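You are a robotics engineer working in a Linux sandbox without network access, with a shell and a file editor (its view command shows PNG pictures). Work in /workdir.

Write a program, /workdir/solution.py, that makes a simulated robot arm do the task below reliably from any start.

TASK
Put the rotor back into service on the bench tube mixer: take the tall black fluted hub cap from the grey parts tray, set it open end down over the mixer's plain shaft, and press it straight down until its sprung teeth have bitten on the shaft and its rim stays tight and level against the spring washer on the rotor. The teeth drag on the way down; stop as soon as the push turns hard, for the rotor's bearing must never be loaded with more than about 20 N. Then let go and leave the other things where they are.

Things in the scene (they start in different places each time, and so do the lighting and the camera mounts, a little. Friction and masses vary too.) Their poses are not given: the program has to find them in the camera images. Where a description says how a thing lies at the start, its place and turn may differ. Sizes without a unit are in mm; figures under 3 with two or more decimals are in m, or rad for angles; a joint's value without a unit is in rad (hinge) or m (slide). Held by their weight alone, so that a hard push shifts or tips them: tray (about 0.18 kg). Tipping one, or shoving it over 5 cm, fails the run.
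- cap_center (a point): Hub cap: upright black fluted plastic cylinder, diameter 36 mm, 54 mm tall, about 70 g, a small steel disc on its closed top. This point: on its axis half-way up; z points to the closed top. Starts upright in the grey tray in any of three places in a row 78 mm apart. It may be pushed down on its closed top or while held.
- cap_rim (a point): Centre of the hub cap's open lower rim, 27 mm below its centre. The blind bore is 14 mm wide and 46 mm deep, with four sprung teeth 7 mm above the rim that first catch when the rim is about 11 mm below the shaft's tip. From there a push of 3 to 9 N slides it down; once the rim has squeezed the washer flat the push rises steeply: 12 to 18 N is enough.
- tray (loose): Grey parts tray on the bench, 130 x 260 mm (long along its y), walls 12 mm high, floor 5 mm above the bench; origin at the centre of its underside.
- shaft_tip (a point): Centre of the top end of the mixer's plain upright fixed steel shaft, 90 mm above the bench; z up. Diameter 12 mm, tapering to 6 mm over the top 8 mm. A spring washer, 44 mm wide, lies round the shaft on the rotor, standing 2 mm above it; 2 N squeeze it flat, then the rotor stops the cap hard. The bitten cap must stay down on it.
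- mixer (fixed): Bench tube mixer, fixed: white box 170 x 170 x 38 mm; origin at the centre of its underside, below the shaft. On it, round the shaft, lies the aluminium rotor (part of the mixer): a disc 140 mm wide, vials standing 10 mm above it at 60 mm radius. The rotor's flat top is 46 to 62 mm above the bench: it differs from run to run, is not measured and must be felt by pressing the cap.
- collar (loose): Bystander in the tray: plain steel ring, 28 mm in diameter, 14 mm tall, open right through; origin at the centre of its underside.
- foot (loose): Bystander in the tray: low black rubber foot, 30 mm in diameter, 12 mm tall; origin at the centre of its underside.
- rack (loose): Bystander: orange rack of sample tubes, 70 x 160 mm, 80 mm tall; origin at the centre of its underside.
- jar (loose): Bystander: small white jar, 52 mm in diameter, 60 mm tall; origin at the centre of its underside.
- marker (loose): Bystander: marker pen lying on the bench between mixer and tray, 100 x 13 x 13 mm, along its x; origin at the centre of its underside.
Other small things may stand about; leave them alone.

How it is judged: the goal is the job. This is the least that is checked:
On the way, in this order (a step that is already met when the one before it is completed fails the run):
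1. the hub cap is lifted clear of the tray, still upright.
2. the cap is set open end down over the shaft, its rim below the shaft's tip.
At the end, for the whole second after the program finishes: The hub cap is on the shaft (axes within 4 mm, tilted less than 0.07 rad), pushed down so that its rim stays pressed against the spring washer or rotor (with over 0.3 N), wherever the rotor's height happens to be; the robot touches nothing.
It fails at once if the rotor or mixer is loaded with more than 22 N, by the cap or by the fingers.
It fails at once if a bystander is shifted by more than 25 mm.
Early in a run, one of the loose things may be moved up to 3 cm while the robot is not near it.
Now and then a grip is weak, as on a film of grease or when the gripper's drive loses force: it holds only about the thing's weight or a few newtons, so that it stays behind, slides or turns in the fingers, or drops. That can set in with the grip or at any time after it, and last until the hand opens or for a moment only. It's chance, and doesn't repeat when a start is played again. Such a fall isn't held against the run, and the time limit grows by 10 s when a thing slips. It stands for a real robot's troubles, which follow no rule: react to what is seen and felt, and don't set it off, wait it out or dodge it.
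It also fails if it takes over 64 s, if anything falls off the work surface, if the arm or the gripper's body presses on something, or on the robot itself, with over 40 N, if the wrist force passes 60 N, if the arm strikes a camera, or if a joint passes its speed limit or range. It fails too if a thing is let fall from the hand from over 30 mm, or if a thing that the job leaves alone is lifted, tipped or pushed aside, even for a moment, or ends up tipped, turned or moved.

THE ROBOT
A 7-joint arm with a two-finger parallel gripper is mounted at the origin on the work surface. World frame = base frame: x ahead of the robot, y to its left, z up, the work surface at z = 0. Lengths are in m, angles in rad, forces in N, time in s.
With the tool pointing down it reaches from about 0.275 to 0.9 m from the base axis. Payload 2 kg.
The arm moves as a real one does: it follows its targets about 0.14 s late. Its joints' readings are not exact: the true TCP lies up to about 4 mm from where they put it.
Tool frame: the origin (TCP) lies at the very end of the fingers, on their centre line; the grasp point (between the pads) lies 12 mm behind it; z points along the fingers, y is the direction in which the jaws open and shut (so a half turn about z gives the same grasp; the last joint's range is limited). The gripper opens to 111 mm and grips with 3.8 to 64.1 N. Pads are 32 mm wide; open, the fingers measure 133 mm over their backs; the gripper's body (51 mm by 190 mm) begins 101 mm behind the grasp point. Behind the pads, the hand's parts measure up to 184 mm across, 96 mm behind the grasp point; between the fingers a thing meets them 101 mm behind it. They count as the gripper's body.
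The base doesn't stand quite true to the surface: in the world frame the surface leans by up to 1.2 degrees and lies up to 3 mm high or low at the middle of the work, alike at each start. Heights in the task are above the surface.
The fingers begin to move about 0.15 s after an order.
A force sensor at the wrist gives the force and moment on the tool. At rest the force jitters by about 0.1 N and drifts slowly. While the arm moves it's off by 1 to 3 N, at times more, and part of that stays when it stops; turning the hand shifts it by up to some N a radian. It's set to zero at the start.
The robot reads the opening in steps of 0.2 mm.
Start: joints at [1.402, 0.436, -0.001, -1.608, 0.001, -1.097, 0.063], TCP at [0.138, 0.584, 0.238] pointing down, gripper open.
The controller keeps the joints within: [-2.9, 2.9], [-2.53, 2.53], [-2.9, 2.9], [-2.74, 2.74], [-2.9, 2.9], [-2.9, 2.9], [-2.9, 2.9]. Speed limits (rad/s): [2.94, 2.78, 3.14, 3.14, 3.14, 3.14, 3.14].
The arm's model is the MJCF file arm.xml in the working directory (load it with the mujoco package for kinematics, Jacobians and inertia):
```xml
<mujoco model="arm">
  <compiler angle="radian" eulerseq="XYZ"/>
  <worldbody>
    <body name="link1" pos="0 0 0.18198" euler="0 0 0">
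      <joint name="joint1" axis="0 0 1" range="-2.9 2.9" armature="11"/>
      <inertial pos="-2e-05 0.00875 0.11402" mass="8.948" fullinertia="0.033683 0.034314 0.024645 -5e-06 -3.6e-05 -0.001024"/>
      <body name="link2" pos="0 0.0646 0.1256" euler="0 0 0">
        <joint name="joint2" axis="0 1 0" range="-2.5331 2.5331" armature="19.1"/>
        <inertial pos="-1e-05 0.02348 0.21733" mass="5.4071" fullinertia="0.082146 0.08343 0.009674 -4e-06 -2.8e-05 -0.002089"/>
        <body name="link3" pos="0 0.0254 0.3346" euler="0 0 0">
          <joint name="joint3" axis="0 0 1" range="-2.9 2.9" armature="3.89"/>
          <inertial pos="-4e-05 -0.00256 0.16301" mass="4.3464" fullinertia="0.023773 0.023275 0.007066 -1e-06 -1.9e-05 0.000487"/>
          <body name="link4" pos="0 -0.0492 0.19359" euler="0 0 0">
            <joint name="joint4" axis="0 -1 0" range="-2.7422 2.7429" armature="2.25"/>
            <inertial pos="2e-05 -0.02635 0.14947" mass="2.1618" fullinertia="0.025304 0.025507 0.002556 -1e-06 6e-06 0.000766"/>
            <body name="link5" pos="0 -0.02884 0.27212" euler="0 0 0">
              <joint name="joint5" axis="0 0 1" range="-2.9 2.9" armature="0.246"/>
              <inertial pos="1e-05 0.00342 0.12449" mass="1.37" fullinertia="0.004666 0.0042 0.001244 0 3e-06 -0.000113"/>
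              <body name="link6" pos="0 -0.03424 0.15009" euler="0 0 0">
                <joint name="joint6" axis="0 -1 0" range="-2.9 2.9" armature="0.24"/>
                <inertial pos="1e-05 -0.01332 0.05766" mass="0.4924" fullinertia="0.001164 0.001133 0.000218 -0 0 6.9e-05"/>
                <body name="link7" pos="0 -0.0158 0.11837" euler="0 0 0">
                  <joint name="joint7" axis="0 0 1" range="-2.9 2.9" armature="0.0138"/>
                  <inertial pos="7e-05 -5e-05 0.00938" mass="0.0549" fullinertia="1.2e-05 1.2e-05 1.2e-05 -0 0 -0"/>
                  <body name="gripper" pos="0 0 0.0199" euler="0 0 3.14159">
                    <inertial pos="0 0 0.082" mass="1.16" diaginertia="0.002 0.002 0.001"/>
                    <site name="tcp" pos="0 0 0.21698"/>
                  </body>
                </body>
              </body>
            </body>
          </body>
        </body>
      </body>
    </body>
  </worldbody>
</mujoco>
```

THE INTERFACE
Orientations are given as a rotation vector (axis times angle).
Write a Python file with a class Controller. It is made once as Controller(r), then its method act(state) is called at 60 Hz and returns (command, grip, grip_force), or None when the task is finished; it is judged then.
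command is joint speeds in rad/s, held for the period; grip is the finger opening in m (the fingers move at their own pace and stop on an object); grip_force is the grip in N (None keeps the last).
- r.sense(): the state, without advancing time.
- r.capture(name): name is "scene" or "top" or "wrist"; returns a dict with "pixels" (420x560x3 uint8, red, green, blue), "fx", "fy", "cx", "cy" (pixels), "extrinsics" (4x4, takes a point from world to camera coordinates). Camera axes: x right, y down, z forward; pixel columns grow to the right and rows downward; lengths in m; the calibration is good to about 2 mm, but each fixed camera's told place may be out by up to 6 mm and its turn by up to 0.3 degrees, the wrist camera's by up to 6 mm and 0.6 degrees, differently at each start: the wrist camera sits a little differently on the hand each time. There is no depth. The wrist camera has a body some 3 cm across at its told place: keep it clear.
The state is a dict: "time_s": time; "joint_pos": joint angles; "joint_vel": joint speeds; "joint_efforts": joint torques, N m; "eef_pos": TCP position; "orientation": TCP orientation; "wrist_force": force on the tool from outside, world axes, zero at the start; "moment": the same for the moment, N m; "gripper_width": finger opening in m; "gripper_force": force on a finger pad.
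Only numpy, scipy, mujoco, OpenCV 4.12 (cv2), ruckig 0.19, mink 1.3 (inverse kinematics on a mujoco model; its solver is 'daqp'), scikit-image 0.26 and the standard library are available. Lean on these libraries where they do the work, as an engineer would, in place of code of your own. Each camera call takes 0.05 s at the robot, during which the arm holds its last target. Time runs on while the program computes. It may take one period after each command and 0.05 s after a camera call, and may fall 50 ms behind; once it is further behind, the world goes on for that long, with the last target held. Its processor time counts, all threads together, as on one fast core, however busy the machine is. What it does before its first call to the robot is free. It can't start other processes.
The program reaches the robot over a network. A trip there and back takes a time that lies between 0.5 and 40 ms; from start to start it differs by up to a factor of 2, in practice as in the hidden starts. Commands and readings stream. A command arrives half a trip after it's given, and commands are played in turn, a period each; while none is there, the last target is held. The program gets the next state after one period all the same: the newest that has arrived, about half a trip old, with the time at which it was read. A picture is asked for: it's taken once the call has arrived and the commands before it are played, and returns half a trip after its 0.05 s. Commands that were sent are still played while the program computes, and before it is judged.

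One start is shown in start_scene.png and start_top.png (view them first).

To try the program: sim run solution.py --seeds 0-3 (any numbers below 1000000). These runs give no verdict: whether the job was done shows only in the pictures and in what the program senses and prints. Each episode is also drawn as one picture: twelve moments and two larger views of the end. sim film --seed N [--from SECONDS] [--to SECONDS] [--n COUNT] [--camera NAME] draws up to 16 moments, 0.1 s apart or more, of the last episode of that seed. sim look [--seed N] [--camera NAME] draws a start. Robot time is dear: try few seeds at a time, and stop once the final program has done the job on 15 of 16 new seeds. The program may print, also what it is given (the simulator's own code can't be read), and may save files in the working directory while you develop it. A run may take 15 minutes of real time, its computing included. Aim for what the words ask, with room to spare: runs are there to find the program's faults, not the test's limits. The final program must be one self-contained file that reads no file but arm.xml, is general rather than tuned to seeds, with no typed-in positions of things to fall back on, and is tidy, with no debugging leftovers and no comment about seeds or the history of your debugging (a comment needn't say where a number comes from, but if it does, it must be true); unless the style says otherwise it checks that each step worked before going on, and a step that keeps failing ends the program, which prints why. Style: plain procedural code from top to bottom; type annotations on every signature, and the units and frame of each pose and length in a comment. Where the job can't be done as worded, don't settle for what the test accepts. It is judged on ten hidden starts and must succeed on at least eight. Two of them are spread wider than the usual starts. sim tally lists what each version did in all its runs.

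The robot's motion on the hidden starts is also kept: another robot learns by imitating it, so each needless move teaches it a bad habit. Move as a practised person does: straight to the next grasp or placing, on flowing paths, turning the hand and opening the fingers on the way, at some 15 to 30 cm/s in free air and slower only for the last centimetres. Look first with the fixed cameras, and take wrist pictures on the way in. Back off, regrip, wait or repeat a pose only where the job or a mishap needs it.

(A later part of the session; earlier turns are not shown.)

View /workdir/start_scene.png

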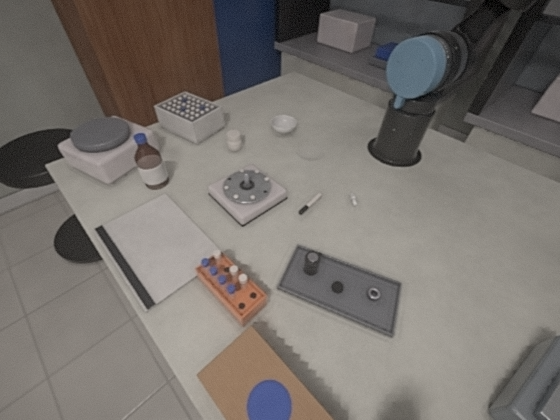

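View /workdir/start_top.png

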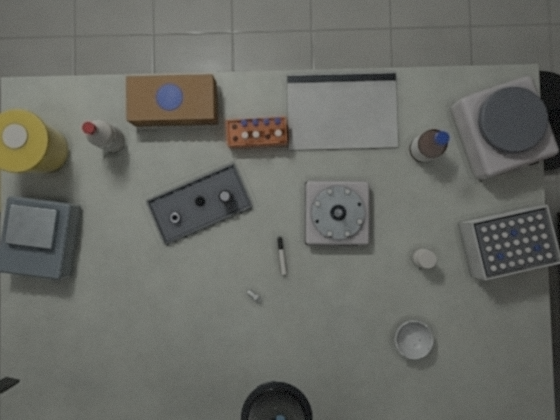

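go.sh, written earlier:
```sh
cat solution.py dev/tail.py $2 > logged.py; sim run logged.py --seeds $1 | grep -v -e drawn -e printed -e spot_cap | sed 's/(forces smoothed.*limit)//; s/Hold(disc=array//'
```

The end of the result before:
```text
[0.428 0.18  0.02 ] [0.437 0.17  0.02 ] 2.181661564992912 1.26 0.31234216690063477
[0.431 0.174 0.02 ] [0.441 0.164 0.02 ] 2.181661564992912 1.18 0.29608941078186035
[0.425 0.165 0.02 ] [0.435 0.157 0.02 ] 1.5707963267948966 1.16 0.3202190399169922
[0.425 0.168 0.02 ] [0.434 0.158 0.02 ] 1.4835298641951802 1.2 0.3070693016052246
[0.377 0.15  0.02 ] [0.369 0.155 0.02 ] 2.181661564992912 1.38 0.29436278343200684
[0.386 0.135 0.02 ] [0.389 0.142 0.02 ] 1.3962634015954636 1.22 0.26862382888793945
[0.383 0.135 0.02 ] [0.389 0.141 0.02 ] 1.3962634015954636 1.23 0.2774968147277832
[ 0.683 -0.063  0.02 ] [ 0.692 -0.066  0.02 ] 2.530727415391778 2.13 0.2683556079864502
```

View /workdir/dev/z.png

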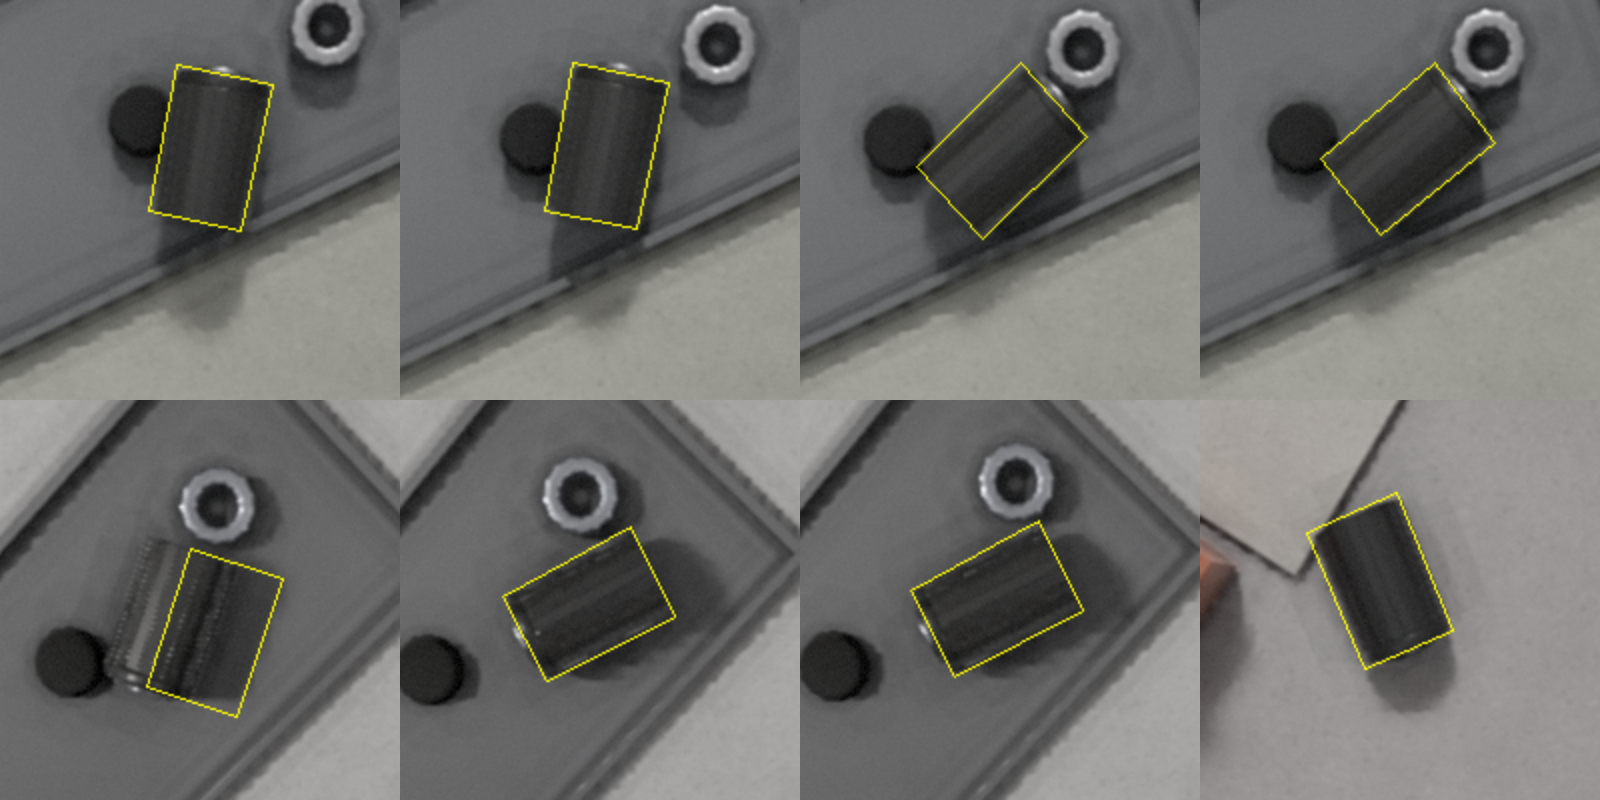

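```bash
cd /workdir; sh dev/go.sh 28-29 dev/f_drop.py | grep -v see_hold; awk 'length>100' solution.py; sed -n '/^# -* moving/,$p' solution.py
```

```text
seed 28: ran (29.97 s, 0.38 s of it while the program computed)
  peaks : {'wrist_N': 30.78, 'joint_speed': 0.52}
    2.26 see_round [0.4946 0.2455 0.0577]
    The cap fell from the fingers.
    6.46 see_round None
    6.46 see_round None
    9.67 spot_fallen_cap [0.428  0.18   0.0205]
    11.85 see_round None
    The cap has toppled.
    11.85 see_lying_cap (array([0.437 , 0.17  , 0.0205]), 2.181661564992912)
    13.30 see_round [-0.006   0.0014  0.0017]
    13.30 top_faces_camera True
    The fingers did not close on the lying cap.
    17.96 see_round None
    20.36 spot_fallen_cap [0.428  0.186  0.0205]
    22.54 see_round None
    The cap has toppled.
    22.54 see_lying_cap (array([0.441 , 0.175 , 0.0205]), 2.181661564992912)
    23.97 see_round [-0.0069 -0.      0.0027]
    23.97 top_faces_camera True
    The fingers did not close on the lying cap.
    28.62 see_round None
    Giving up: the cap cannot be stood up again.
    dev/r_78187.pkl
seed 29: ran (29.67 s, 0.33 s of it while the program computed)
  peaks : {'wrist_N': 25.06, 'joint_speed': 0.75}
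    2.01 see_round [0.3677 0.2603 0.0607]
    The cap fell from the fingers.
    6.19 see_round None
    6.19 see_round None
    9.22 spot_fallen_cap [0.377  0.15   0.0205]
    11.42 see_round None
    The cap has toppled.
    11.42 see_lying_cap (array([0.369 , 0.155 , 0.0205]), 2.181661564992912)
    12.82 see_round None
    12.82 top_faces_camera False
    The fingers did not close on the lying cap.
    17.54 see_round None
    19.96 spot_fallen_cap [0.377  0.147  0.0205]
    22.18 see_round None
    The cap has toppled.
    22.18 see_lying_cap (array([0.369 , 0.15  , 0.0205]), 2.181661564992912)
    23.60 see_round None
    23.60 top_faces_camera False
    The fingers did not close on the lying cap.
    28.32 see_round None
    Giving up: the cap cannot be stood up again.
    dev/r_66691.pkl
2 run
# ---------------------------------------------------------------- moving

def make_arm(robot: Any) -> Arm:
    """Set up inverse kinematics and the path generator at the robot's present pose."""
    model = mujoco.MjModel.from_xml_path("arm.xml")
    elbow_up = mink.PostureTask(model, cost=np.array([0, 0, 0.01, 0, 0.01, 0, 0]), gain=0.1)
    elbow_up.set_target(np.zeros(7))
    tasks = [mink.FrameTask("tcp", "site", 1.0, 1.0), elbow_up]
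    state = robot.sense()
    upright = Rotation.from_rotvec(state["orientation"]) * Rotation.from_euler("x", np.pi)
    path = ruckig.InputParameter(5)
    path.current_position = make_pose(state["eef_pos"], *upright.as_euler("ZYX")[:2])
    path.max_velocity = [AIR_SPEED] * 3 + [TURN_SPEED] * 2
    path.max_acceleration = [0.8] * 3 + [4.0] * 2  # m/s^2, rad/s^2
    path.max_jerk = [8.0] * 3 + [30.0] * 2  # m/s^3, rad/s^3
    return Arm(robot, mink.Configuration(model, np.array(state["joint_pos"])), tasks,
               ruckig.Ruckig(5, DT), path, ruckig.OutputParameter(5), state, state["gripper_width"],
               [np.array(state["wrist_force"])])


def ordered_pose(arm: Arm) -> Array:
    """The pose last sent to the arm [m, rad, world]."""
    return np.array(arm.path.current_position)


def mean_force(arm: Arm, periods: int) -> Array:
    """Wrist force [N, world] averaged over the last periods."""
    return np.mean(arm.forces[-periods:], axis=0)


def hand_is_empty(arm: Arm) -> bool:
    """Whether the jaws have shut further than the cap would let them."""
    return arm.state["gripper_width"] < EMPTY_WIDTH


def advance(arm: Arm) -> Generator[Command, dict, bool]:
    """Follow the path for one period; returns whether its target is reached."""
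    result = arm.planner.update(arm.path, arm.progress)
    arm.progress.pass_to_input(arm.path)
    pose = ordered_pose(arm)
    arm.tasks[0].set_target(mink.SE3.from_rotation_and_translation(
        mink.SO3.from_matrix(tool_axes(*pose[3:])), pose[:3]))
    speeds = mink.solve_ik(arm.joints, arm.tasks, DT, "daqp", damping=1e-6)  # rad/s
    speeds /= max(1.0, abs(speeds).max() / 2.2)
    arm.joints.integrate_inplace(speeds, DT)
    arm.state = yield speeds, arm.opening, GRIP_FORCE
    arm.forces.append(np.array(arm.state["wrist_force"]))
    return result == ruckig.Result.Finished


def glide(arm: Arm, velocity: Array) -> Generator[Command, dict, bool]:
    """Steer the TCP toward a velocity [m/s, world] for one period; True once it has it."""
    arm.path.control_interface = ruckig.ControlInterface.Velocity
    arm.path.target_velocity = [*velocity, 0.0, 0.0]
    return (yield from advance(arm))


def halt(arm: Arm, seconds: float = 0.0) -> Generator[Command, dict, None]:
    """Brake, and stay until seconds have passed."""
    until = arm.state["time_s"] + seconds
    while not (yield from glide(arm, np.zeros(3))) or arm.state["time_s"] < until:
        pass


def move(arm: Arm, pose: Array, speed: float = AIR_SPEED, blend: float = 0.0,
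         stop: Callable[[Arm], bool] | None = None,
         straight: bool = True) -> Generator[Command, dict, bool]:
    """Move to a pose [m, rad, world] at speed [m/s]; False if stop cut the move short.

    Returns blend [m] before the end, still moving, for the next move to flow on.
    Unless straight, each axis arrives as soon as it can.
    """
    way = pose[:3] - ordered_pose(arm)[:3]  # m, world
    share = (abs(way).max() + 1e-6) / (np.linalg.norm(way) + 1e-6)
    arm.path.control_interface = ruckig.ControlInterface.Position
    timing = ruckig.Synchronization
    arm.path.synchronization = timing.Phase if straight else timing.No
    arm.path.target_position = pose
    arm.path.target_velocity = np.zeros(5)
    arm.path.max_velocity = [speed * share] * 3 + [TURN_SPEED] * 2
    while not (yield from advance(arm)):
        if stop is not None and stop(arm):
            yield from halt(arm)
            return False
        if np.linalg.norm((pose - ordered_pose(arm)) * [1, 1, 1, 0.1, 0.1]) < blend:
            break
    return True


def lower(arm: Arm, pose: Array, speed: float = NEAR_SPEED) -> Generator[Command, dict, bool]:
    """Move down to a pose [m, rad, world]; False if the hand meets something first."""
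    rest = mean_force(arm, 15)[2]  # N
    return (yield from move(arm, pose, speed, straight=False,
                            stop=lambda a: mean_force(a, 2)[2] - rest > BUMP_FORCE))


def rise(arm: Arm, z: float, blend: float = 0.0) -> Generator[Command, dict, None]:
    """Take the TCP straight up to at least z [m, world]."""
    if ordered_pose(arm)[2] < z:
        yield from move(arm, at_height(ordered_pose(arm), z), blend=blend)


def close_hand(arm: Arm) -> Generator[Command, dict, bool]:
    """Shut the jaws; returns whether they stopped on something as wide as the cap."""
    arm.opening = 0.0
    until = arm.state["time_s"] + 1.0
    widest = 2 * CAP_RADIUS + 0.003  # m
    while arm.state["gripper_width"] > widest and arm.state["time_s"] < until:
        yield from halt(arm)
    yield from halt(arm, 0.07)
    return EMPTY_WIDTH < arm.state["gripper_width"] < widest


def open_hand(arm: Arm) -> Generator[Command, dict, None]:
    """Open the jaws until they are clear of the cap."""
    arm.opening = OPEN_WIDTH
    until = arm.state["time_s"] + 3.0
    while arm.state["gripper_width"] < OPEN_WIDTH - 0.012:
        if arm.state["time_s"] > until:
            raise JobFailed("the gripper does not open")
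        yield from halt(arm)


def push_down(arm: Arm, washer: Array, to_rim: Array,
              hold: Hold | None) -> Generator[Command, dict, str]:
    """Push the cap down the shaft, giving way sideways, until the push turns hard.

    washer and to_rim, the way from the TCP to the rim, are in m, world; hold is None
    when the fingertips push on the cap's top. Returns "hard", "blocked" (on the shaft's
    tip) or "slipped" (the cap has not come down with the hand).
    """
    rest = mean_force(arm, 12)  # N, world
    checked = hold is None
    while True:
        rim_z = arm.state["eef_pos"][2] + to_rim[2]  # m, world
        if rim_z > SHAFT_TIP_Z + 0.007:
            rest = np.median(arm.forces[-15:], axis=0)
        force = mean_force(arm, 2) - rest  # N, world
        allowed = BLOCKED_FORCE if rim_z > SHAFT_TIP_Z - 0.005 else HARD_FORCE  # N
        if hold is not None and rim_z > SHAFT_TIP_Z - 0.010 and force[2] > allowed:
            outcome = "blocked"
            break
        if force[2] > HARD_FORCE:
            outcome = "hard"
            break
        if rim_z < washer[2] - 0.009 or (hold is not None and hand_is_empty(arm)):
            outcome = "slipped"
            break
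        if not checked and rim_z < SHAFT_TIP_Z - 0.018:
            checked = True
            seen = see_hold(take_wrist_picture(arm))
            if seen is not None and slip(hold.disc, seen.disc) > 0.0015:
                outcome = "slipped"
                break
        ease = min((rim_z - washer[2] - 0.001) / 0.009, (10.0 - force[2]) / 6.0)
        fastest = ENTRY_SPEED if rim_z > SHAFT_TIP_Z - 0.007 else SLIDE_SPEED  # m/s
        speed = np.interp(ease, [0, 1], [CREEP_SPEED, fastest])  # m/s
        aside = 0.0008 * (force[:2] - np.clip(force[:2], -1.2, 1.2))  # m/s, world
        if rim_z > SHAFT_TIP_Z:
            aside += 4.0 * (washer - to_rim - ordered_pose(arm)[:3])[:2]
        yield from glide(arm, np.array([*np.clip(aside, -0.01, 0.01), -speed]))
    yield from halt(arm)
    return outcome


# ---------------------------------------------------------------- the job's steps

def pick_up(arm: Arm, guess: Array, yaw: float) -> Generator[Command, dict, Hold | None]:
    """Grasp the upright cap whose disc is near guess [m, world] at yaw [rad], and lift it."""
    arm.opening = OPEN_WIDTH
    if np.linalg.norm(ordered_pose(arm)[:2] - guess[:2]) > 0.05:
        yield from move(arm, make_pose(guess + 0.06 * UP, yaw), blend=0.035)
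    yield from move(arm, make_pose(guess + 0.02 * UP, yaw), blend=0.025)
    disc = see_round(take_wrist_picture(arm), guess, DISC_EDGES, 0.045, 0.005, moving=True)
    if disc is None:
        yield from move(arm, make_pose(guess - tool_axes(yaw, 0) @ [0.05, 0, 0.08], yaw))
        yield from halt(arm, SETTLE_TIME)
        disc = see_round(take_wrist_picture(arm), guess, DISC_EDGES, 0.06, 0.012)
    if disc is None:
        print("No upright cap at the expected place.")
        return None
    grasp = make_pose(disc - GRIP_DEPTH * UP, yaw)  # m, rad, world
    if np.linalg.norm(disc[:2] - guess[:2]) > 0.012:
        yield from move(arm, make_pose(disc + 0.015 * UP, yaw), blend=0.012)
    if not (yield from lower(arm, grasp)) or not (yield from close_hand(arm)):
        print("The fingers did not close on the cap.")
        return None
    grasped = see_hold(take_wrist_picture(arm))

    yield from move(arm, at_height(grasp, max(CARRY_Z, grasp[2] + 0.08)), 0.22, blend=0.05)
    hold = see_hold(take_wrist_picture(arm), grasped)
    if hold is not None and (grasped is None or slip(grasped.disc, hold.disc) < 0.001):
        return hold
    print("The cap slipped as it was lifted.")
    yield from halt(arm)
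    if not hand_is_empty(arm):
        hold = see_hold(take_wrist_picture(arm), grasped) or hold or Hold(-0.01 * UP)
        yield from lower(arm, pose_for_rim(disc - CAP_HEIGHT * UP, hold, yaw))
    return None


def pose_for_rim(rim: Array, hold: Hold, yaw: float) -> Array:
    """Pose [m, rad, world] that holds the cap upright with its rim at rim [m, world]."""
    return make_pose(rim - tool_axes(yaw, hold.tilt) @ rim_in_tool(hold), yaw, hold.tilt)


def carry_to_shaft(arm: Arm, guess: Array, yaw: float,
                   hold: Hold) -> Generator[Command, dict, tuple[Array, Hold | None]]:
    """Bring the held cap to just above the shaft, whose washer is near guess [m, world].

    Returns the washer's centre [m, world] and the hold, which is None if the cap has fallen.
    """
    over = make_pose(at_height(guess, CARRY_Z), yaw)  # m, rad, world
    for _ in range(TRIES):
        moving = bool(np.linalg.norm(ordered_pose(arm)[:2] - guess[:2]) > 0.1)
        if moving:
            yield from move(arm, over, blend=0.016, stop=hand_is_empty)
        else:
            yield from move(arm, make_pose(over[:3] - 0.05 * tool_axes(yaw, 0)[:, 0], yaw))
            yield from halt(arm, SETTLE_TIME)
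        if hand_is_empty(arm):
            return guess, None
        view = take_wrist_picture(arm)
        washer = see_round(view, at_height(guess, WASHER_Z), WASHER_EDGES, 0.025, 0.008, moving)
        if washer is not None:
            break
    else:
        raise JobFailed("the wrist camera does not show the washer round the shaft")

    hold = see_hold(view, hold) or hold
    for _ in range(TRIES):
        entry = pose_for_rim(at_height(washer, ENTRY_Z), hold, yaw)  # m, rad, world
        yield from move(arm, entry, stop=hand_is_empty)
        yield from halt(arm, SETTLE_TIME)
        if hand_is_empty(arm):
            return washer, None
        view = take_wrist_picture(arm)
        washer = sharpen_washer(view, washer, yaw)
        before, hold = hold, see_hold(view, hold) or hold
        if slip(before.disc, hold.disc) < 0.001:
            break
    return washer, hold


def fit_on_shaft(arm: Arm, washer: Array, yaw: float,
                 hold: Hold) -> Generator[Command, dict, tuple[Array, bool]]:
    """Carry the cap to the shaft at washer [m, world] and push it down while holding it.

    Returns the washer's centre as last seen and whether the push turned hard.
    """
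    for _ in range(TRIES):
        washer, hold = yield from carry_to_shaft(arm, washer, yaw, hold)
        if hold is None:
            print("The cap fell from the fingers.")
            return washer, False
        to_rim = tool_axes(*ordered_pose(arm)[3:]) @ rim_in_tool(hold)  # m, world
        outcome = yield from push_down(arm, washer, to_rim, hold)
        if outcome == "hard":
            return washer, True
        if outcome == "slipped":
            print("The cap slipped during the push.")
            return washer, False
        print("The cap caught on the shaft's tip.")
        yield from rise(arm, CARRY_Z, blend=0.01)
    raise JobFailed("the cap does not go over the shaft")


def see_cap_on_shaft(arm: Arm, washer: Array) -> Array | None:
    """Disc centre [m, world] of the cap if it is on the shaft at washer [m, world]."""
    middle = at_height(washer, (washer[2] + SHAFT_TIP_Z) / 2 + CAP_HEIGHT)
    disc = see_round(take_wrist_picture(arm), middle, DISC_EDGES, 0.018, 0.024)
    if disc is None or np.linalg.norm(disc[:2] - washer[:2]) > 0.018:
        return None
    return disc


def is_seated(disc: Array | None, washer: Array) -> bool:
    """Whether the cap's disc is seen where it belongs over the flat washer [both m, world]."""
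    if disc is None:
        return False
    gap = disc - washer - (CAP_HEIGHT - WASHER_TRAVEL) * UP  # m, world
    return bool(np.linalg.norm(gap[:2]) < 0.0035 and gap[2] < 0.007)


def push_on_top(arm: Arm, disc: Array, washer: Array) -> Generator[Command, dict, bool]:
    """Push the cap down by its disc with shut fingertips; True if the push turned hard.

    disc and washer are in m, world. The hand starts above the cap.
    """
    arm.opening = 0.0
    start = make_pose(at_height(washer, disc[2] + 0.008), ordered_pose(arm)[3])  # m, rad, world
    yield from move(arm, start, NEAR_SPEED)
    yield from halt(arm, 3 * SETTLE_TIME)
    outcome = yield from push_down(arm, washer, -CAP_HEIGHT * UP, None)
    yield from halt(arm, SETTLE_TIME)
    yield from rise(arm, washer[2] + CAP_HEIGHT + 0.025)
    yield from open_hand(arm)
    return outcome == "hard"


def stand_cap_up(arm: Arm, centre: Array, heading: float, spot: Array,
                 free_heading: float) -> Generator[Command, dict, None]:
    """Stand the cap lying at centre on spot [both m, world].

    heading is that of its axis and free_heading a side of the spot with room for the hand
    [rad, world]. The hand takes the cap leaning 45 degrees one way and leaves it leaning
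    45 degrees the other way.
    """
    outward = np.arctan2(centre[1], centre[0])  # rad, world
    yaw = outward + (heading - outward + np.pi / 2) % np.pi - np.pi / 2
    lean = np.pi / 4  # rad
    yield from move(arm, make_pose(at_height(centre, 0.1), yaw, lean))
    yield from halt(arm, SETTLE_TIME)
    if not top_faces_camera(take_wrist_picture(arm), centre, yaw):
        lean = -lean
    to_top = np.sign(lean) * tool_axes(yaw, 0)[:, 0]  # world
    grasp = make_pose(centre - 0.011 * to_top, yaw, lean)  # m, rad, world
    arm.opening = 2 * CAP_RADIUS + 0.016
    yield from move(arm, at_height(grasp, 0.1), blend=0.005)
    yield from move(arm, at_height(grasp, 0.055), NEAR_SPEED)
    if not (yield from lower(arm, grasp, 0.02)) or not (yield from close_hand(arm)):
        print("The fingers did not close on the lying cap.")
        return
    disc = centre + CAP_HEIGHT / 2 * to_top  # m, world
    hold = Hold((disc - grasp[:3]) @ tool_axes(yaw, lean), -lean)
    yaw = free_heading if hold.tilt > 0 else free_heading + np.pi
    yield from rise(arm, 0.11, blend=0.03)
    for height, blend in ((0.07, 0.02), (0.007, 0.0)):  # m
        pose = pose_for_rim(spot + height * UP, hold, yaw)
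        if not (yield from move(arm, pose, blend=blend, stop=hand_is_empty)):
            return
    yield from lower(arm, pose_for_rim(spot - 0.007 * UP, hold, yaw), ENTRY_SPEED)


def let_go(arm: Arm) -> Generator[Command, dict, None]:
    """Open the hand and take it up, upright, to where it can look down on the cap."""
    yield from open_hand(arm)
    yield from rise(arm, LOOK_Z, blend=0.03)
    pose = ordered_pose(arm)  # m, rad, world
    yield from move(arm, make_pose(at_height(pose[:3], LOOK_Z), pose[3]))
    yield from halt(arm, SETTLE_TIME)


def recover_cap(arm: Arm, first: Survey) -> Generator[Command, dict, Array]:
    """Find the lost cap and stand it up if it has toppled; returns its disc [m, world]."""
    for tries_left in (2, 1, 0):
        below = at_height(ordered_pose(arm)[:3], first.disc[2])  # m, world
        disc = see_round(take_wrist_picture(arm), below, DISC_EDGES, 0.06, 0.008)
        if disc is not None:
            return disc
        if not tries_left:
            break
        yield from move(arm, first.pose)
        yield from halt(arm, SETTLE_TIME)
        place = spot_fallen_cap(first.top, take_picture(arm, "top"))  # m, world
        under_camera = tool_axes(first.yaw, 0) @ [0.066, 0, 0]  # m, world
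        yield from move(arm, make_pose(at_height(place - under_camera, CARRY_Z), first.yaw))
        yield from halt(arm, SETTLE_TIME)
        view = take_wrist_picture(arm)
        disc = see_round(view, at_height(place, CAP_HEIGHT + 0.03), DISC_EDGES, 0.03, 0.035)
        if disc is not None:
            return disc
        if np.linalg.norm(place[:2] - first.washer[:2]) < 0.1:
            raise JobFailed("the cap lies on the mixer, where grasping it would load the rotor")
        print("The cap has toppled.")
        yield from stand_cap_up(arm, *see_lying_cap(view, place), first.disc - CAP_HEIGHT * UP,
                                first.yaw - LOOK_AHEAD)
        yield from let_go(arm)
    raise JobFailed("the cap cannot be stood up again")


def survey(arm: Arm) -> Survey:
    """Look the bench over with the fixed cameras."""
    top = take_picture(arm, "top")
    washer = spot_washer(top)  # m, world
    disc = spot_cap(top, take_picture(arm, "scene"), washer)  # m, world
    heading = float(np.arctan2(washer[1] - disc[1], washer[0] - disc[0]))  # rad, world
    return Survey(top, ordered_pose(arm), disc, washer, heading + LOOK_AHEAD)


def do_job(arm: Arm) -> Generator[Command, dict, None]:
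    """The whole job, from the first look to letting go."""
    first = survey(arm)
    calibrate_wrist_camera(arm)
    disc, washer = first.disc, first.washer  # m, world

    # Fetch the cap and push it down in the hand; start over if it does not get on the shaft.
    for _ in range(TRIES):
        hard = False
        hold = yield from pick_up(arm, disc, first.yaw)
        if hold is not None:
            washer, hard = yield from fit_on_shaft(arm, washer, first.yaw, hold)
        yield from open_hand(arm)
        disc = see_cap_on_shaft(arm, washer) if hard else None
        if not is_seated(disc, washer):
            yield from let_go(arm)
            disc = see_cap_on_shaft(arm, washer)
        if disc is not None:
            break
        disc = yield from recover_cap(arm, first)
    else:
        raise JobFailed("the cap is still not on the shaft after several tries")

    # A cap that slipped on the shaft is pushed home by its top.
    for _ in range(2):
        if disc is None or (hard and is_seated(disc, washer)):
            break
        hard = yield from push_on_top(arm, disc, washer)
        disc = see_cap_on_shaft(arm, washer)
    yield from rise(arm, washer[2] + CAP_HEIGHT + 0.025)
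    if not (hard and is_seated(disc, washer)):
        raise JobFailed("the cap does not sit down on the washer")
    print("The cap is pressed home.")


class Controller:
    """Plays the job, one command per call."""

    def __init__(self, r: Any) -> None:
        cv2.setNumThreads(1)
        self.job = do_job(make_arm(r))
        self.started = False

    def act(self, state: dict[str, Any]) -> Command | None:
        try:
            command = self.job.send(state if self.started else None)
        except StopIteration:
            return None
        except JobFailed as reason:
            print(f"Giving up: {reason}.")
            return None
        self.started = True
        return command
```

```bash
cd /workdir; PYTHONPATH=dev python - <<'E'
from ed import *
rep('''    if not (yield from lower(arm, grasp, 0.02)) or not (yield from close_hand(arm)):
''','''    if not (yield from lower(arm, grasp, 0.015)):  # a finger has landed on something low
        grasp = at_height(grasp, arm.state["eef_pos"][2] + 0.001)
        yield from move(arm, grasp)
    if grasp[2] > centre[2] + 0.011 or not (yield from close_hand(arm)):
''')
rep('''        aside = 0.0008''','''        if rim_z < washer[2] + 0.003 and force[2] > HARD_FORCE / 2:
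            speed = CREEP_SPEED / 2
        aside = 0.0008''')
rep("add some 3 N to it","add 2 to 4 N to it")
rep('''        ease = min(''','''        # Slow down as the washer nears or the force grows.
        ease = min(''')
rep('''        if rim_z > SHAFT_TIP_Z + 0.007:
''','''        if rim_z > SHAFT_TIP_Z + 0.007:  # still in free air
''')
rep('''        if rim_z > SHAFT_TIP_Z:
''','''        if rim_z > SHAFT_TIP_Z:  # line up with the shaft before meeting it
''')
rep('''    elbow_up = mink.PostureTask(model, cost=np.array([0, 0, 0.01, 0, 0.01, 0, 0]), gain=0.1)
    elbow_up.set_target(np.zeros(7))
    tasks = [mink.FrameTask("tcp", "site", 1.0, 1.0), elbow_up]''','''    untwisted = mink.PostureTask(model, cost=np.array([0, 0, 0.01, 0, 0.01, 0, 0]), gain=0.1)
    untwisted.set_target(np.zeros(7))
    tasks = [mink.FrameTask("tcp", "site", 1.0, 1.0), untwisted]''')
rep("/ 2 + CAP_HEIGHT)\n","/ 2 + CAP_HEIGHT)  # m, world\n")
rep("height * UP, hold, yaw)\n","height * UP, hold, yaw)  # m, rad, world\n")
rep("CAP_RADIUS + 0.016\n","CAP_RADIUS + 0.016  # m\n")
E
sh dev/go.sh 28 dev/f_drop.py | grep -v see_hold; sh dev/go.sh 11; python - <<'E'
import pickle,numpy as np
log,_=pickle.load(open('dev/r_71237.pkl','rb'));L=log[::7]
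print(' | '.join('%.1f z%d v%d'%(b['time_s'],b['eef_pos'][2]*1e3,1e3*np.linalg.norm(b['eef_pos']-a['eef_pos'])/(b['time_s']-a['time_s'])) for a,b in zip(L,L[1:])))
E
```

```text
seed 28: ran (39.11 s, 0.21 s of it while the program computed)
  peaks : {'wrist_N': 24.33, 'joint_speed': 0.7}
    2.26 see_round [0.4946 0.2455 0.0577]
    The cap fell from the fingers.
    6.46 see_round None
    6.46 see_round None
    9.67 spot_fallen_cap [0.428  0.18   0.0205]
    11.85 see_round None
    The cap has toppled.
    11.85 see_lying_cap (array([0.437 , 0.17  , 0.0205]), 2.181661564992912)
    13.32 see_round [-0.0065  0.0014  0.0021]
    13.32 top_faces_camera True
    23.63 see_round [0.4886 0.2511 0.0593]
    25.52 see_round [0.4876 0.2527 0.0581]
    29.71 see_round [ 0.5571 -0.354   0.0623]
    30.36 sharpen_washer [ 0.5571 -0.3538  0.0623]
    36.81 push hard washer [ 0.5571 -0.3538  0.0623] rim-washer -3.2 maxF [ 2.2  2.6 12.7]
    37.09 see_round [ 0.5581 -0.3548  0.1153]
    The cap is pressed home.
    dev/r_78187.pkl
1 run
seed 11: ran (15.78 s)
  peaks : {'wrist_N': 13.77, 'joint_speed': 0.3}
    2.41 see_round [0.5918 0.3215 0.0568]
    3.66 see_hold ([-0.0016, -0.0002, -0.0327]), tilt=0.0)
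    4.24 see_hold ([-0.0014, -0.0002, -0.0331]), tilt=0.0)
    6.24 see_round [ 0.481  -0.1472  0.052 ]
    6.24 see_hold ([-0.0014,  0.    , -0.031 ]), tilt=0.0)
    6.90 sharpen_washer [ 0.4815 -0.1448  0.052 ]
    6.90 see_hold ([-0.0014, -0.    , -0.0309]), tilt=0.0)
    10.08 see_hold ([-0.0015,  0.    , -0.0307]), tilt=0.0)
    13.48 push hard washer [ 0.4815 -0.1448  0.052 ] rim-washer -2.3 maxF [ 1.   1.3 12.8]
    13.77 see_round [ 0.4825 -0.1448  0.1039]
    The cap is pressed home.
    dev/r_71237.pkl
1 run
0.3 z238 v0 | 0.4 z236 v25 | 0.5 z230 v130 | 0.6 z224 v222 | 0.7 z218 v267 | 0.9 z211 v277 | 1.0 z206 v274 | 1.1 z200 v273 | 1.2 z193 v274 | 1.3 z186 v274 | 1.4 z179 v274 | 1.6 z173 v274 | 1.7 z166 v273 | 1.8 z160 v273 | 1.9 z153 v274 | 2.0 z147 v275 | 2.1 z140 v274 | 2.3 z133 v267 | 2.4 z125 v221 | 2.5 z105 v141 | 2.7 z92 v111 | 2.8 z80 v103 | 2.9 z68 v108 | 3.0 z55 v115 | 3.1 z41 v120 | 3.2 z28 v108 | 3.4 z22 v52 | 3.5 z22 v6 | 3.6 z22 v1 | 3.8 z22 v2 | 3.9 z23 v3 | 4.0 z27 v37 | 4.1 z41 v125 | 4.2 z66 v211 | 4.4 z100 v201 | 4.5 z116 v144 | 4.6 z132 v154 | 4.7 z139 v192 | 4.9 z141 v253 | 5.0 z141 v278 | 5.1 z142 v278 | 5.2 z143 v276 | 5.3 z143 v276 | 5.4 z144 v276 | 5.6 z144 v276 | 5.7 z145 v276 | 5.8 z145 v276 | 5.9 z146 v276 | 6.0 z146 v276 | 6.1 z147 v275 | 6.3 z147 v243 | 6.4 z147 v116 | 6.5 z145 v59 | 6.7 z137 v71 | 6.8 z128 v84 | 6.9 z125 v24 | 7.1 z125 v5 | 7.2 z125 v4 | 7.3 z125 v3 | 7.4 z124 v10 | 7.5 z122 v15 | 7.7 z121 v13 | 7.8 z119 v10 | 7.9 z118 v9 | 8.0 z117 v10 | 8.1 z116 v10 | 8.2 z115 v10 | 8.3 z113 v10 | 8.5 z112 v10 | 8.6 z111 v10 | 8.7 z110 v9 | 8.8 z109 v9 | 8.9 z108 v9 | 9.1 z106 v10 | 9.2 z105 v9 | 9.3 z104 v10 | 9.4 z103 v11 | 9.5 z102 v10 | 9.6 z100 v12 | 9.8 z98 v14 | 9.9 z97 v13 | 10.0 z96 v11 | 10.2 z94 v11 | 10.3 z93 v8 | 10.4 z92 v9 | 10.5 z90 v11 | 10.6 z89 v12 | 10.7 z87 v12 | 10.8 z86 v11 | 11.0 z84 v11 | 11.1 z83 v11 | 11.2 z82 v11 | 11.3 z81 v10 | 11.4 z80 v8 | 11.6 z79 v7 | 11.7 z78 v6 | 11.8 z77 v5 | 11.9 z77 v5 |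 12.0 z76 v4 | 12.1 z76 v3 | 12.2 z75 v3 | 12.4 z75 v3 | 12.5 z75 v2 | 12.6 z74 v2 | 12.7 z74 v2 | 12.8 z74 v3 | 12.9 z73 v2 | 13.1 z73 v3 | 13.2 z72 v2 | 13.3 z72 v0 | 13.4 z72 v0 | 13.5 z72 v0 | 13.7 z72 v1 | 13.8 z72 v6 | 13.9 z71 v2 | 14.1 z72 v14 | 14.2 z82 v83 | 14.3 z101 v168 | 14.4 z121 v163
```

```bash
cd /workdir; sim run solution.py --seeds 100-115 | grep -v printed | sed 's/(forces smoothed.*limit)//'; sim tally
```

```text
seed 100: ran (16.63 s)
  peaks : {'wrist_N': 13.98, 'joint_speed': 0.19}
    The cap is pressed home.
seed 101: ran (15.86 s)
  peaks : {'wrist_N': 13.17, 'joint_speed': 0.28}
    The cap is pressed home.
seed 102: ran (15.3 s)
  peaks : {'wrist_N': 13.83, 'joint_speed': 0.21}
    The cap is pressed home.
seed 103: ran (15.25 s)
  peaks : {'wrist_N': 13.75, 'joint_speed': 0.19}
    The cap is pressed home.
seed 104: ran (15.78 s)
  peaks : {'wrist_N': 13.6, 'joint_speed': 0.22}
    The cap is pressed home.
seed 105: ran (15.62 s)
  peaks : {'wrist_N': 13.26, 'joint_speed': 0.2}
    The cap is pressed home.
seed 106: ran (16.07 s)
  peaks : {'wrist_N': 13.39, 'joint_speed': 0.29}
    The cap is pressed home.
seed 107: ran (14.28 s)
  peaks : {'wrist_N': 12.7, 'joint_speed': 0.21}
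    The cap is pressed home.
seed 108: ran (21.52 s)
  peaks : {'wrist_N': 14.58, 'joint_speed': 0.2}
    The cap slipped during the push.
    The cap is pressed home.
seed 109: ran (15.17 s)
  peaks : {'wrist_N': 12.29, 'joint_speed': 0.29}
    The cap is pressed home.
seed 110: ran (16.51 s)
  peaks : {'wrist_N': 13.19, 'joint_speed': 0.2}
    The cap is pressed home.
seed 111: ran (14.6 s)
  peaks : {'wrist_N': 12.92, 'joint_speed': 0.29}
    The cap is pressed home.
seed 112: ran (14.98 s)
  peaks : {'wrist_N': 12.6, 'joint_speed': 0.28}
    The cap is pressed home.
seed 113: ran (15.41 s)
  peaks : {'wrist_N': 11.81, 'joint_speed': 0.19}
    The cap is pressed home.
seed 114: ran (14.95 s)
  peaks : {'wrist_N': 13.82, 'joint_speed': 0.23}
    The cap is pressed home.
seed 115: ran (16.12 s)
  peaks : {'wrist_N': 14.48, 'joint_speed': 0.23}
    The cap is pressed home.
seed 100 drawn, picture: /workdir/pics/film_75_100.png
seed 101 drawn, picture: /workdir/pics/film_75_101.png
seed 102 drawn, picture: /workdir/pics/film_75_102.png
seed 103 drawn, picture: /workdir/pics/film_75_103.png
seed 104 drawn, picture: /workdir/pics/film_75_104.png
seed 105 drawn, picture: /workdir/pics/film_75_105.png
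seed 106 drawn, picture: /workdir/pics/film_75_106.png
seed 107 drawn, picture: /workdir/pics/film_75_107.png
seed 108 drawn, picture: /workdir/pics/film_75_108.png
seed 109 drawn, picture: /workdir/pics/film_75_109.png
seed 110 drawn, picture: /workdir/pics/film_75_110.png
seed 111 drawn, picture: /workdir/pics/film_75_111.png
seed 112 drawn, picture: /workdir/pics/film_75_112.png
seed 113 drawn, picture: /workdir/pics/film_75_113.png
seed 114 drawn, picture: /workdir/pics/film_75_114.png
seed 115 drawn, picture: /workdir/pics/film_75_115.png
16 run
versions 1-8: 46 runs
version 9, logged.py: 1 runs, on seeds 22; peak wrist force 14 N, highest fall 0 mm, largest shift of a thing to be left alone 0 mm
version 10, logged.py: 1 runs, on seeds 23; peak wrist force 18 N, highest fall 0 mm, largest shift of a thing to be left alone 0 mm
version 11, logged.py: 1 runs, on seeds 24; peak wrist force 16 N, highest fall 0 mm, largest shift of a thing to be left alone 0 mm
version 12, logged.py: 1 runs, on seeds 25; peak wrist force 22 N, highest fall 69 mm, largest shift of a thing to be left alone 4 mm
version 13, logged.py: 1 runs, on seeds 26; peak wrist force 16 N, highest fall 0 mm, largest shift of a thing to be left alone 0 mm
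version 14, logged.py: 1 runs, on seeds 27; peak wrist force 15 N, highest fall 4 mm, largest shift of a thing to be left alone 0 mm
version 15, logged.py: 2 runs, on seeds 28-29; peak wrist force 46 N, highest fall 79 mm, largest shift of a thing to be left alone 22 mm
version 16, logged.py: 1 runs, on seeds 30; peak wrist force 18 N, highest fall 0 mm, largest shift of a thing to be left alone 0 mm
version 17, logged.py: 2 runs, on seeds 28-29; peak wrist force 31 N, highest fall 79 mm, largest shift of a thing to be left alone 12 mm
version 18, logged.py: 1 runs, on seeds 28; peak wrist force 24 N, highest fall 67 mm, largest shift of a thing to be left alone 7 mm
version 19, logged.py: 1 runs, on seeds 11; peak wrist force 14 N, highest fall 0 mm, largest shift of a thing to be left alone 0 mm
version 20, solution.py as it stands: 16 runs, on seeds 100-115; peak wrist force 15 N, highest fall 0 mm, largest shift of a thing to be left alone 0 mm
```

View /workdir/pics/film_75_108.png

```bash
cd /workdir; python -c "
import cv2;print(cv2.imread('pics/film_75_108.png').shape)"; grep -n -i -E "seed|debug|pickle|open\(" solution.py; sed -n 1,135p solution.py
```

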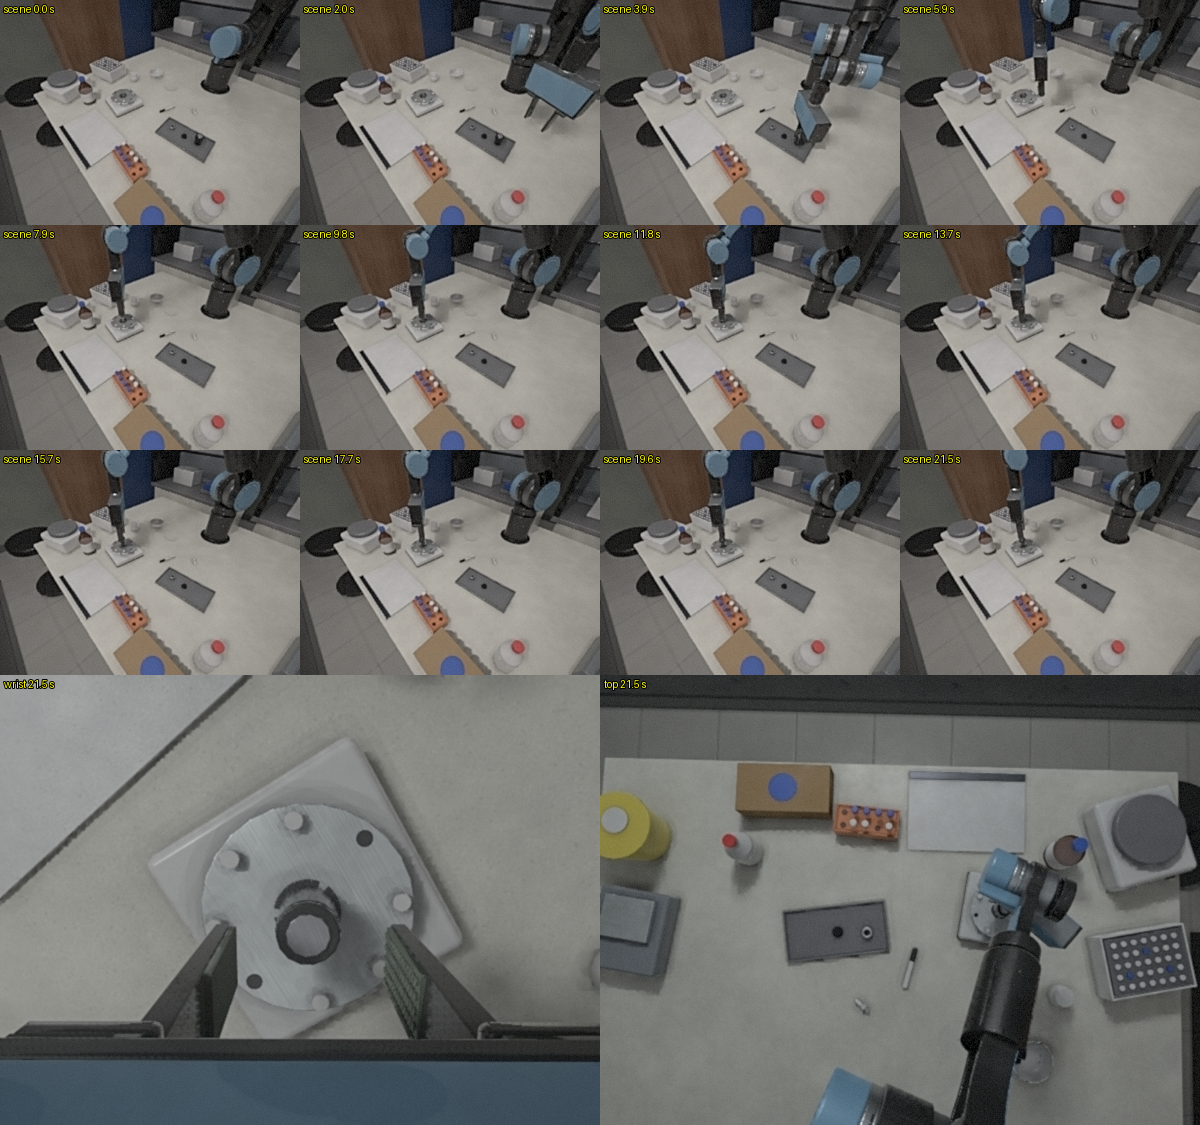

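```text
(1125, 1200, 3)
"""Take the hub cap from the tray and press it home on the tube mixer's shaft.

Units are m, rad, s and N. Frames: "world" is the robot's base frame; "tool" has its
origin at the TCP, z along the fingers, y along the jaws' travel and x toward the wrist
camera. A "pose" is (x, y, z, yaw, pitch) of the TCP in the world [m, rad]: yaw is the
heading of tool x, and pitch leans the hand from upright toward that heading.
The cap is located by the steel disc on its top, the shaft by the washer round it.
Functions that take time are generators, yielding one command per control period.
"""
from dataclasses import dataclass, field, replace
from typing import Any, Callable, Generator

import cv2
import mink
import mujoco
import numpy as np
import ruckig
from scipy.ndimage import gaussian_filter1d, map_coordinates
from scipy.optimize import least_squares
from scipy.spatial.transform import Rotation

Array = np.ndarray
Command = tuple[Array, float, float]  # joint speeds [rad/s], opening [m], grip [N]

DT = 1 / 60  # s
TRIES = 4
UP = np.array([0.0, 0.0, 1.0])  # world

# The parts [m]; heights (_Z) are world z.
CAP_HEIGHT = 0.054
CAP_RADIUS = 0.018
DISC_RADIUS = 0.0117
WASHER_RADIUS = 0.022
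WASHER_TRAVEL = 0.002
WASHER_Z = 0.056  # middle of its range
TRAY_FLOOR_Z = 0.005
SHAFT_TIP_Z = 0.090

# Round edges: (radius [m], weight); the weight is positive if the outside is lighter.
DISC_EDGES = ((DISC_RADIUS, -0.7), (CAP_RADIUS - 0.0005, 0.3))
WASHER_EDGES = ((WASHER_RADIUS, 1.0),)

# Grasp and paths.
GRIP_DEPTH = 0.034  # m, of the TCP below the cap's top
OPEN_WIDTH = 0.070  # m
EMPTY_WIDTH = 0.028  # m; jaws that shut further than this hold no cap
GRIP_FORCE = 40.0  # N
CARRY_Z = 0.148  # m, world, of the TCP: even a cap that has slid down clears the shaft
ENTRY_Z = SHAFT_TIP_Z + 0.013  # m, world, of the rim when the push begins
LOOK_Z = ENTRY_Z + CAP_HEIGHT  # m, world, of the TCP: clear of a cap left on the shaft
LOOK_AHEAD = 0.7  # rad, from the carry's heading to the hand's: the shaft shows past the cap
AIR_SPEED = 0.28  # m/s
NEAR_SPEED = 0.12  # m/s
TURN_SPEED = 1.4  # rad/s
SETTLE_TIME = 0.15  # s, for the arm to catch up with its target
BUMP_FORCE = 12.0  # N

# The push. Running into a hard stop brings about 1.7 N for each mm/s.
ENTRY_SPEED = 0.010  # m/s, while the rim could land on the shaft's tip
SLIDE_SPEED = 0.012  # m/s
CREEP_SPEED = 0.003  # m/s
HARD_FORCE = 12.0  # N; the arm's lag and the cap's weight add 2 to 4 N to it
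BLOCKED_FORCE = 5.0  # N, before the teeth can have caught

# Edges of the open hand that the wrist camera sees against the bench, each from
# one end to the other with the bench on its left in the picture [m, tool].
HAND_OUTLINE = 1e-3 * np.array([
    [[14.65, -65.66, -60.0], [14.3, -64.62, -3.0]],
    [[14.3, -63.5, -0.34], [14.3, -60.0, -0.34]],
    [[12.0, -55.5, -0.77], [-12.0, -55.5, -0.77]],
    [[-15.82, -55.5, -4.0], [-15.82, -55.5, -30.0]],
    [[25.5, -25.0, -122.37], [25.5, 18.0, -122.37]],
    [[-15.82, 56.36, -30.0], [-15.82, 56.36, -4.0]],
    [[-12.0, 56.24, -0.77], [12.0, 56.24, -0.77]],
    [[14.3, 60.0, -0.34], [14.3, 63.5, -0.34]],
    [[14.3, 64.62, -3.0], [14.65, 65.66, -60.0]],
])


class JobFailed(Exception):
    """A step cannot be done; the message says why."""


@dataclass
class View:
    """A grey picture with its camera model."""
    grey: Array
    focal: Array  # px
    centre: Array  # px
    camera_from_world: Array  # 4x4 [m]
    world_from_tool: Array | None = None  # 4x4 [m], for wrist pictures
    blur: float = 0.75  # px, the width over which edges are sought


@dataclass
class Hold:
    """How the cap sits in the hand."""
    disc: Array  # m, tool
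    tilt: float = 0.0  # rad, about tool y


@dataclass
class Survey:
    """What the first look found."""
    top: View
    pose: Array  # m, rad, world: there the arm is out of the top camera's way
    disc: Array  # m, world
    washer: Array  # m, world
    yaw: float  # rad, world, of the hand throughout the job


@dataclass
class Arm:
    """The robot, its latest readings and the state of its motion generator."""
    robot: Any
    joints: mink.Configuration
    tasks: list[mink.Task]
    planner: ruckig.Ruckig
    path: ruckig.InputParameter  # in poses [m, rad, world]
    progress: ruckig.OutputParameter
    state: dict[str, Any]
    opening: float  # m, as ordered
    forces: list[Array] = field(default_factory=list)  # N, world, one per period
    told_mount: Array | None = None  # 4x4 [m], wrist camera from tool
    true_mount: Array | None = None  # the same, calibrated


# ---------------------------------------------------------------- geometry

def rigid(shift: Array, rotvec: Array) -> Array:
    """4x4 transform from a shift [m] and a rotation vector [rad]."""
    matrix = np.eye(4)
    matrix[:3, :3] = cv2.Rodrigues(np.asarray(rotvec, float))[0]
    matrix[:3, 3] = shift
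    return matrix
```

```bash
cd /workdir; cp solution.py dev/tested.py; sed -i 's/add 2 to 4 N to it/add up to about 3 N to it/' solution.py; mv probe*.py logged.py dev/; python - <<'E'
import ast,cv2,numpy as np
print('same code:',ast.dump(ast.parse(open('solution.py').read()))==ast.dump(ast.parse(open('dev/tested.py').read())))
im=[cv2.resize(cv2.imread(f'pics/film_75_{s}.png')[830:1010,220:400],None,fx=2,fy=2) for s in range(100,116)]
cv2.imwrite('dev/z.png',np.vstack([np.hstack(im[i:i+4]) for i in range(0,16,4)]))
E
```

View /workdir/dev/z.png

```text
same code: True
```

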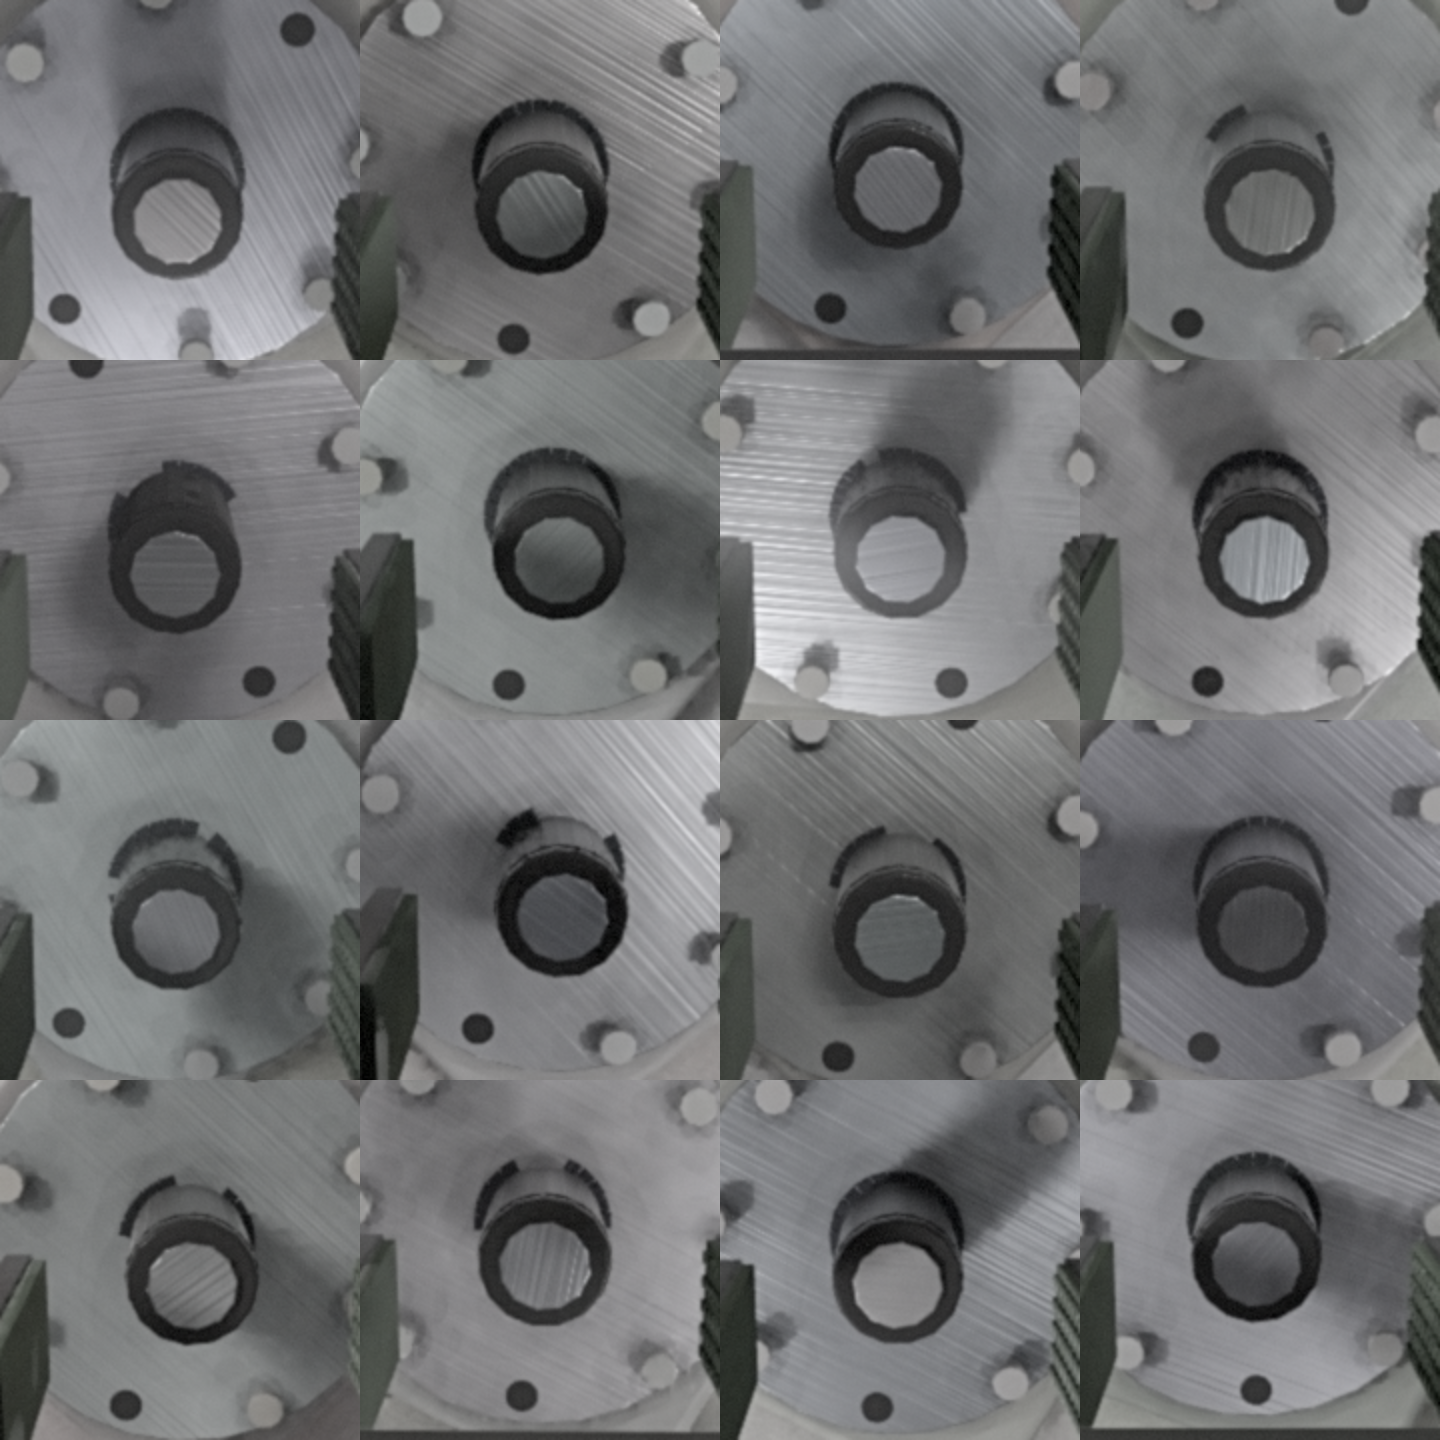

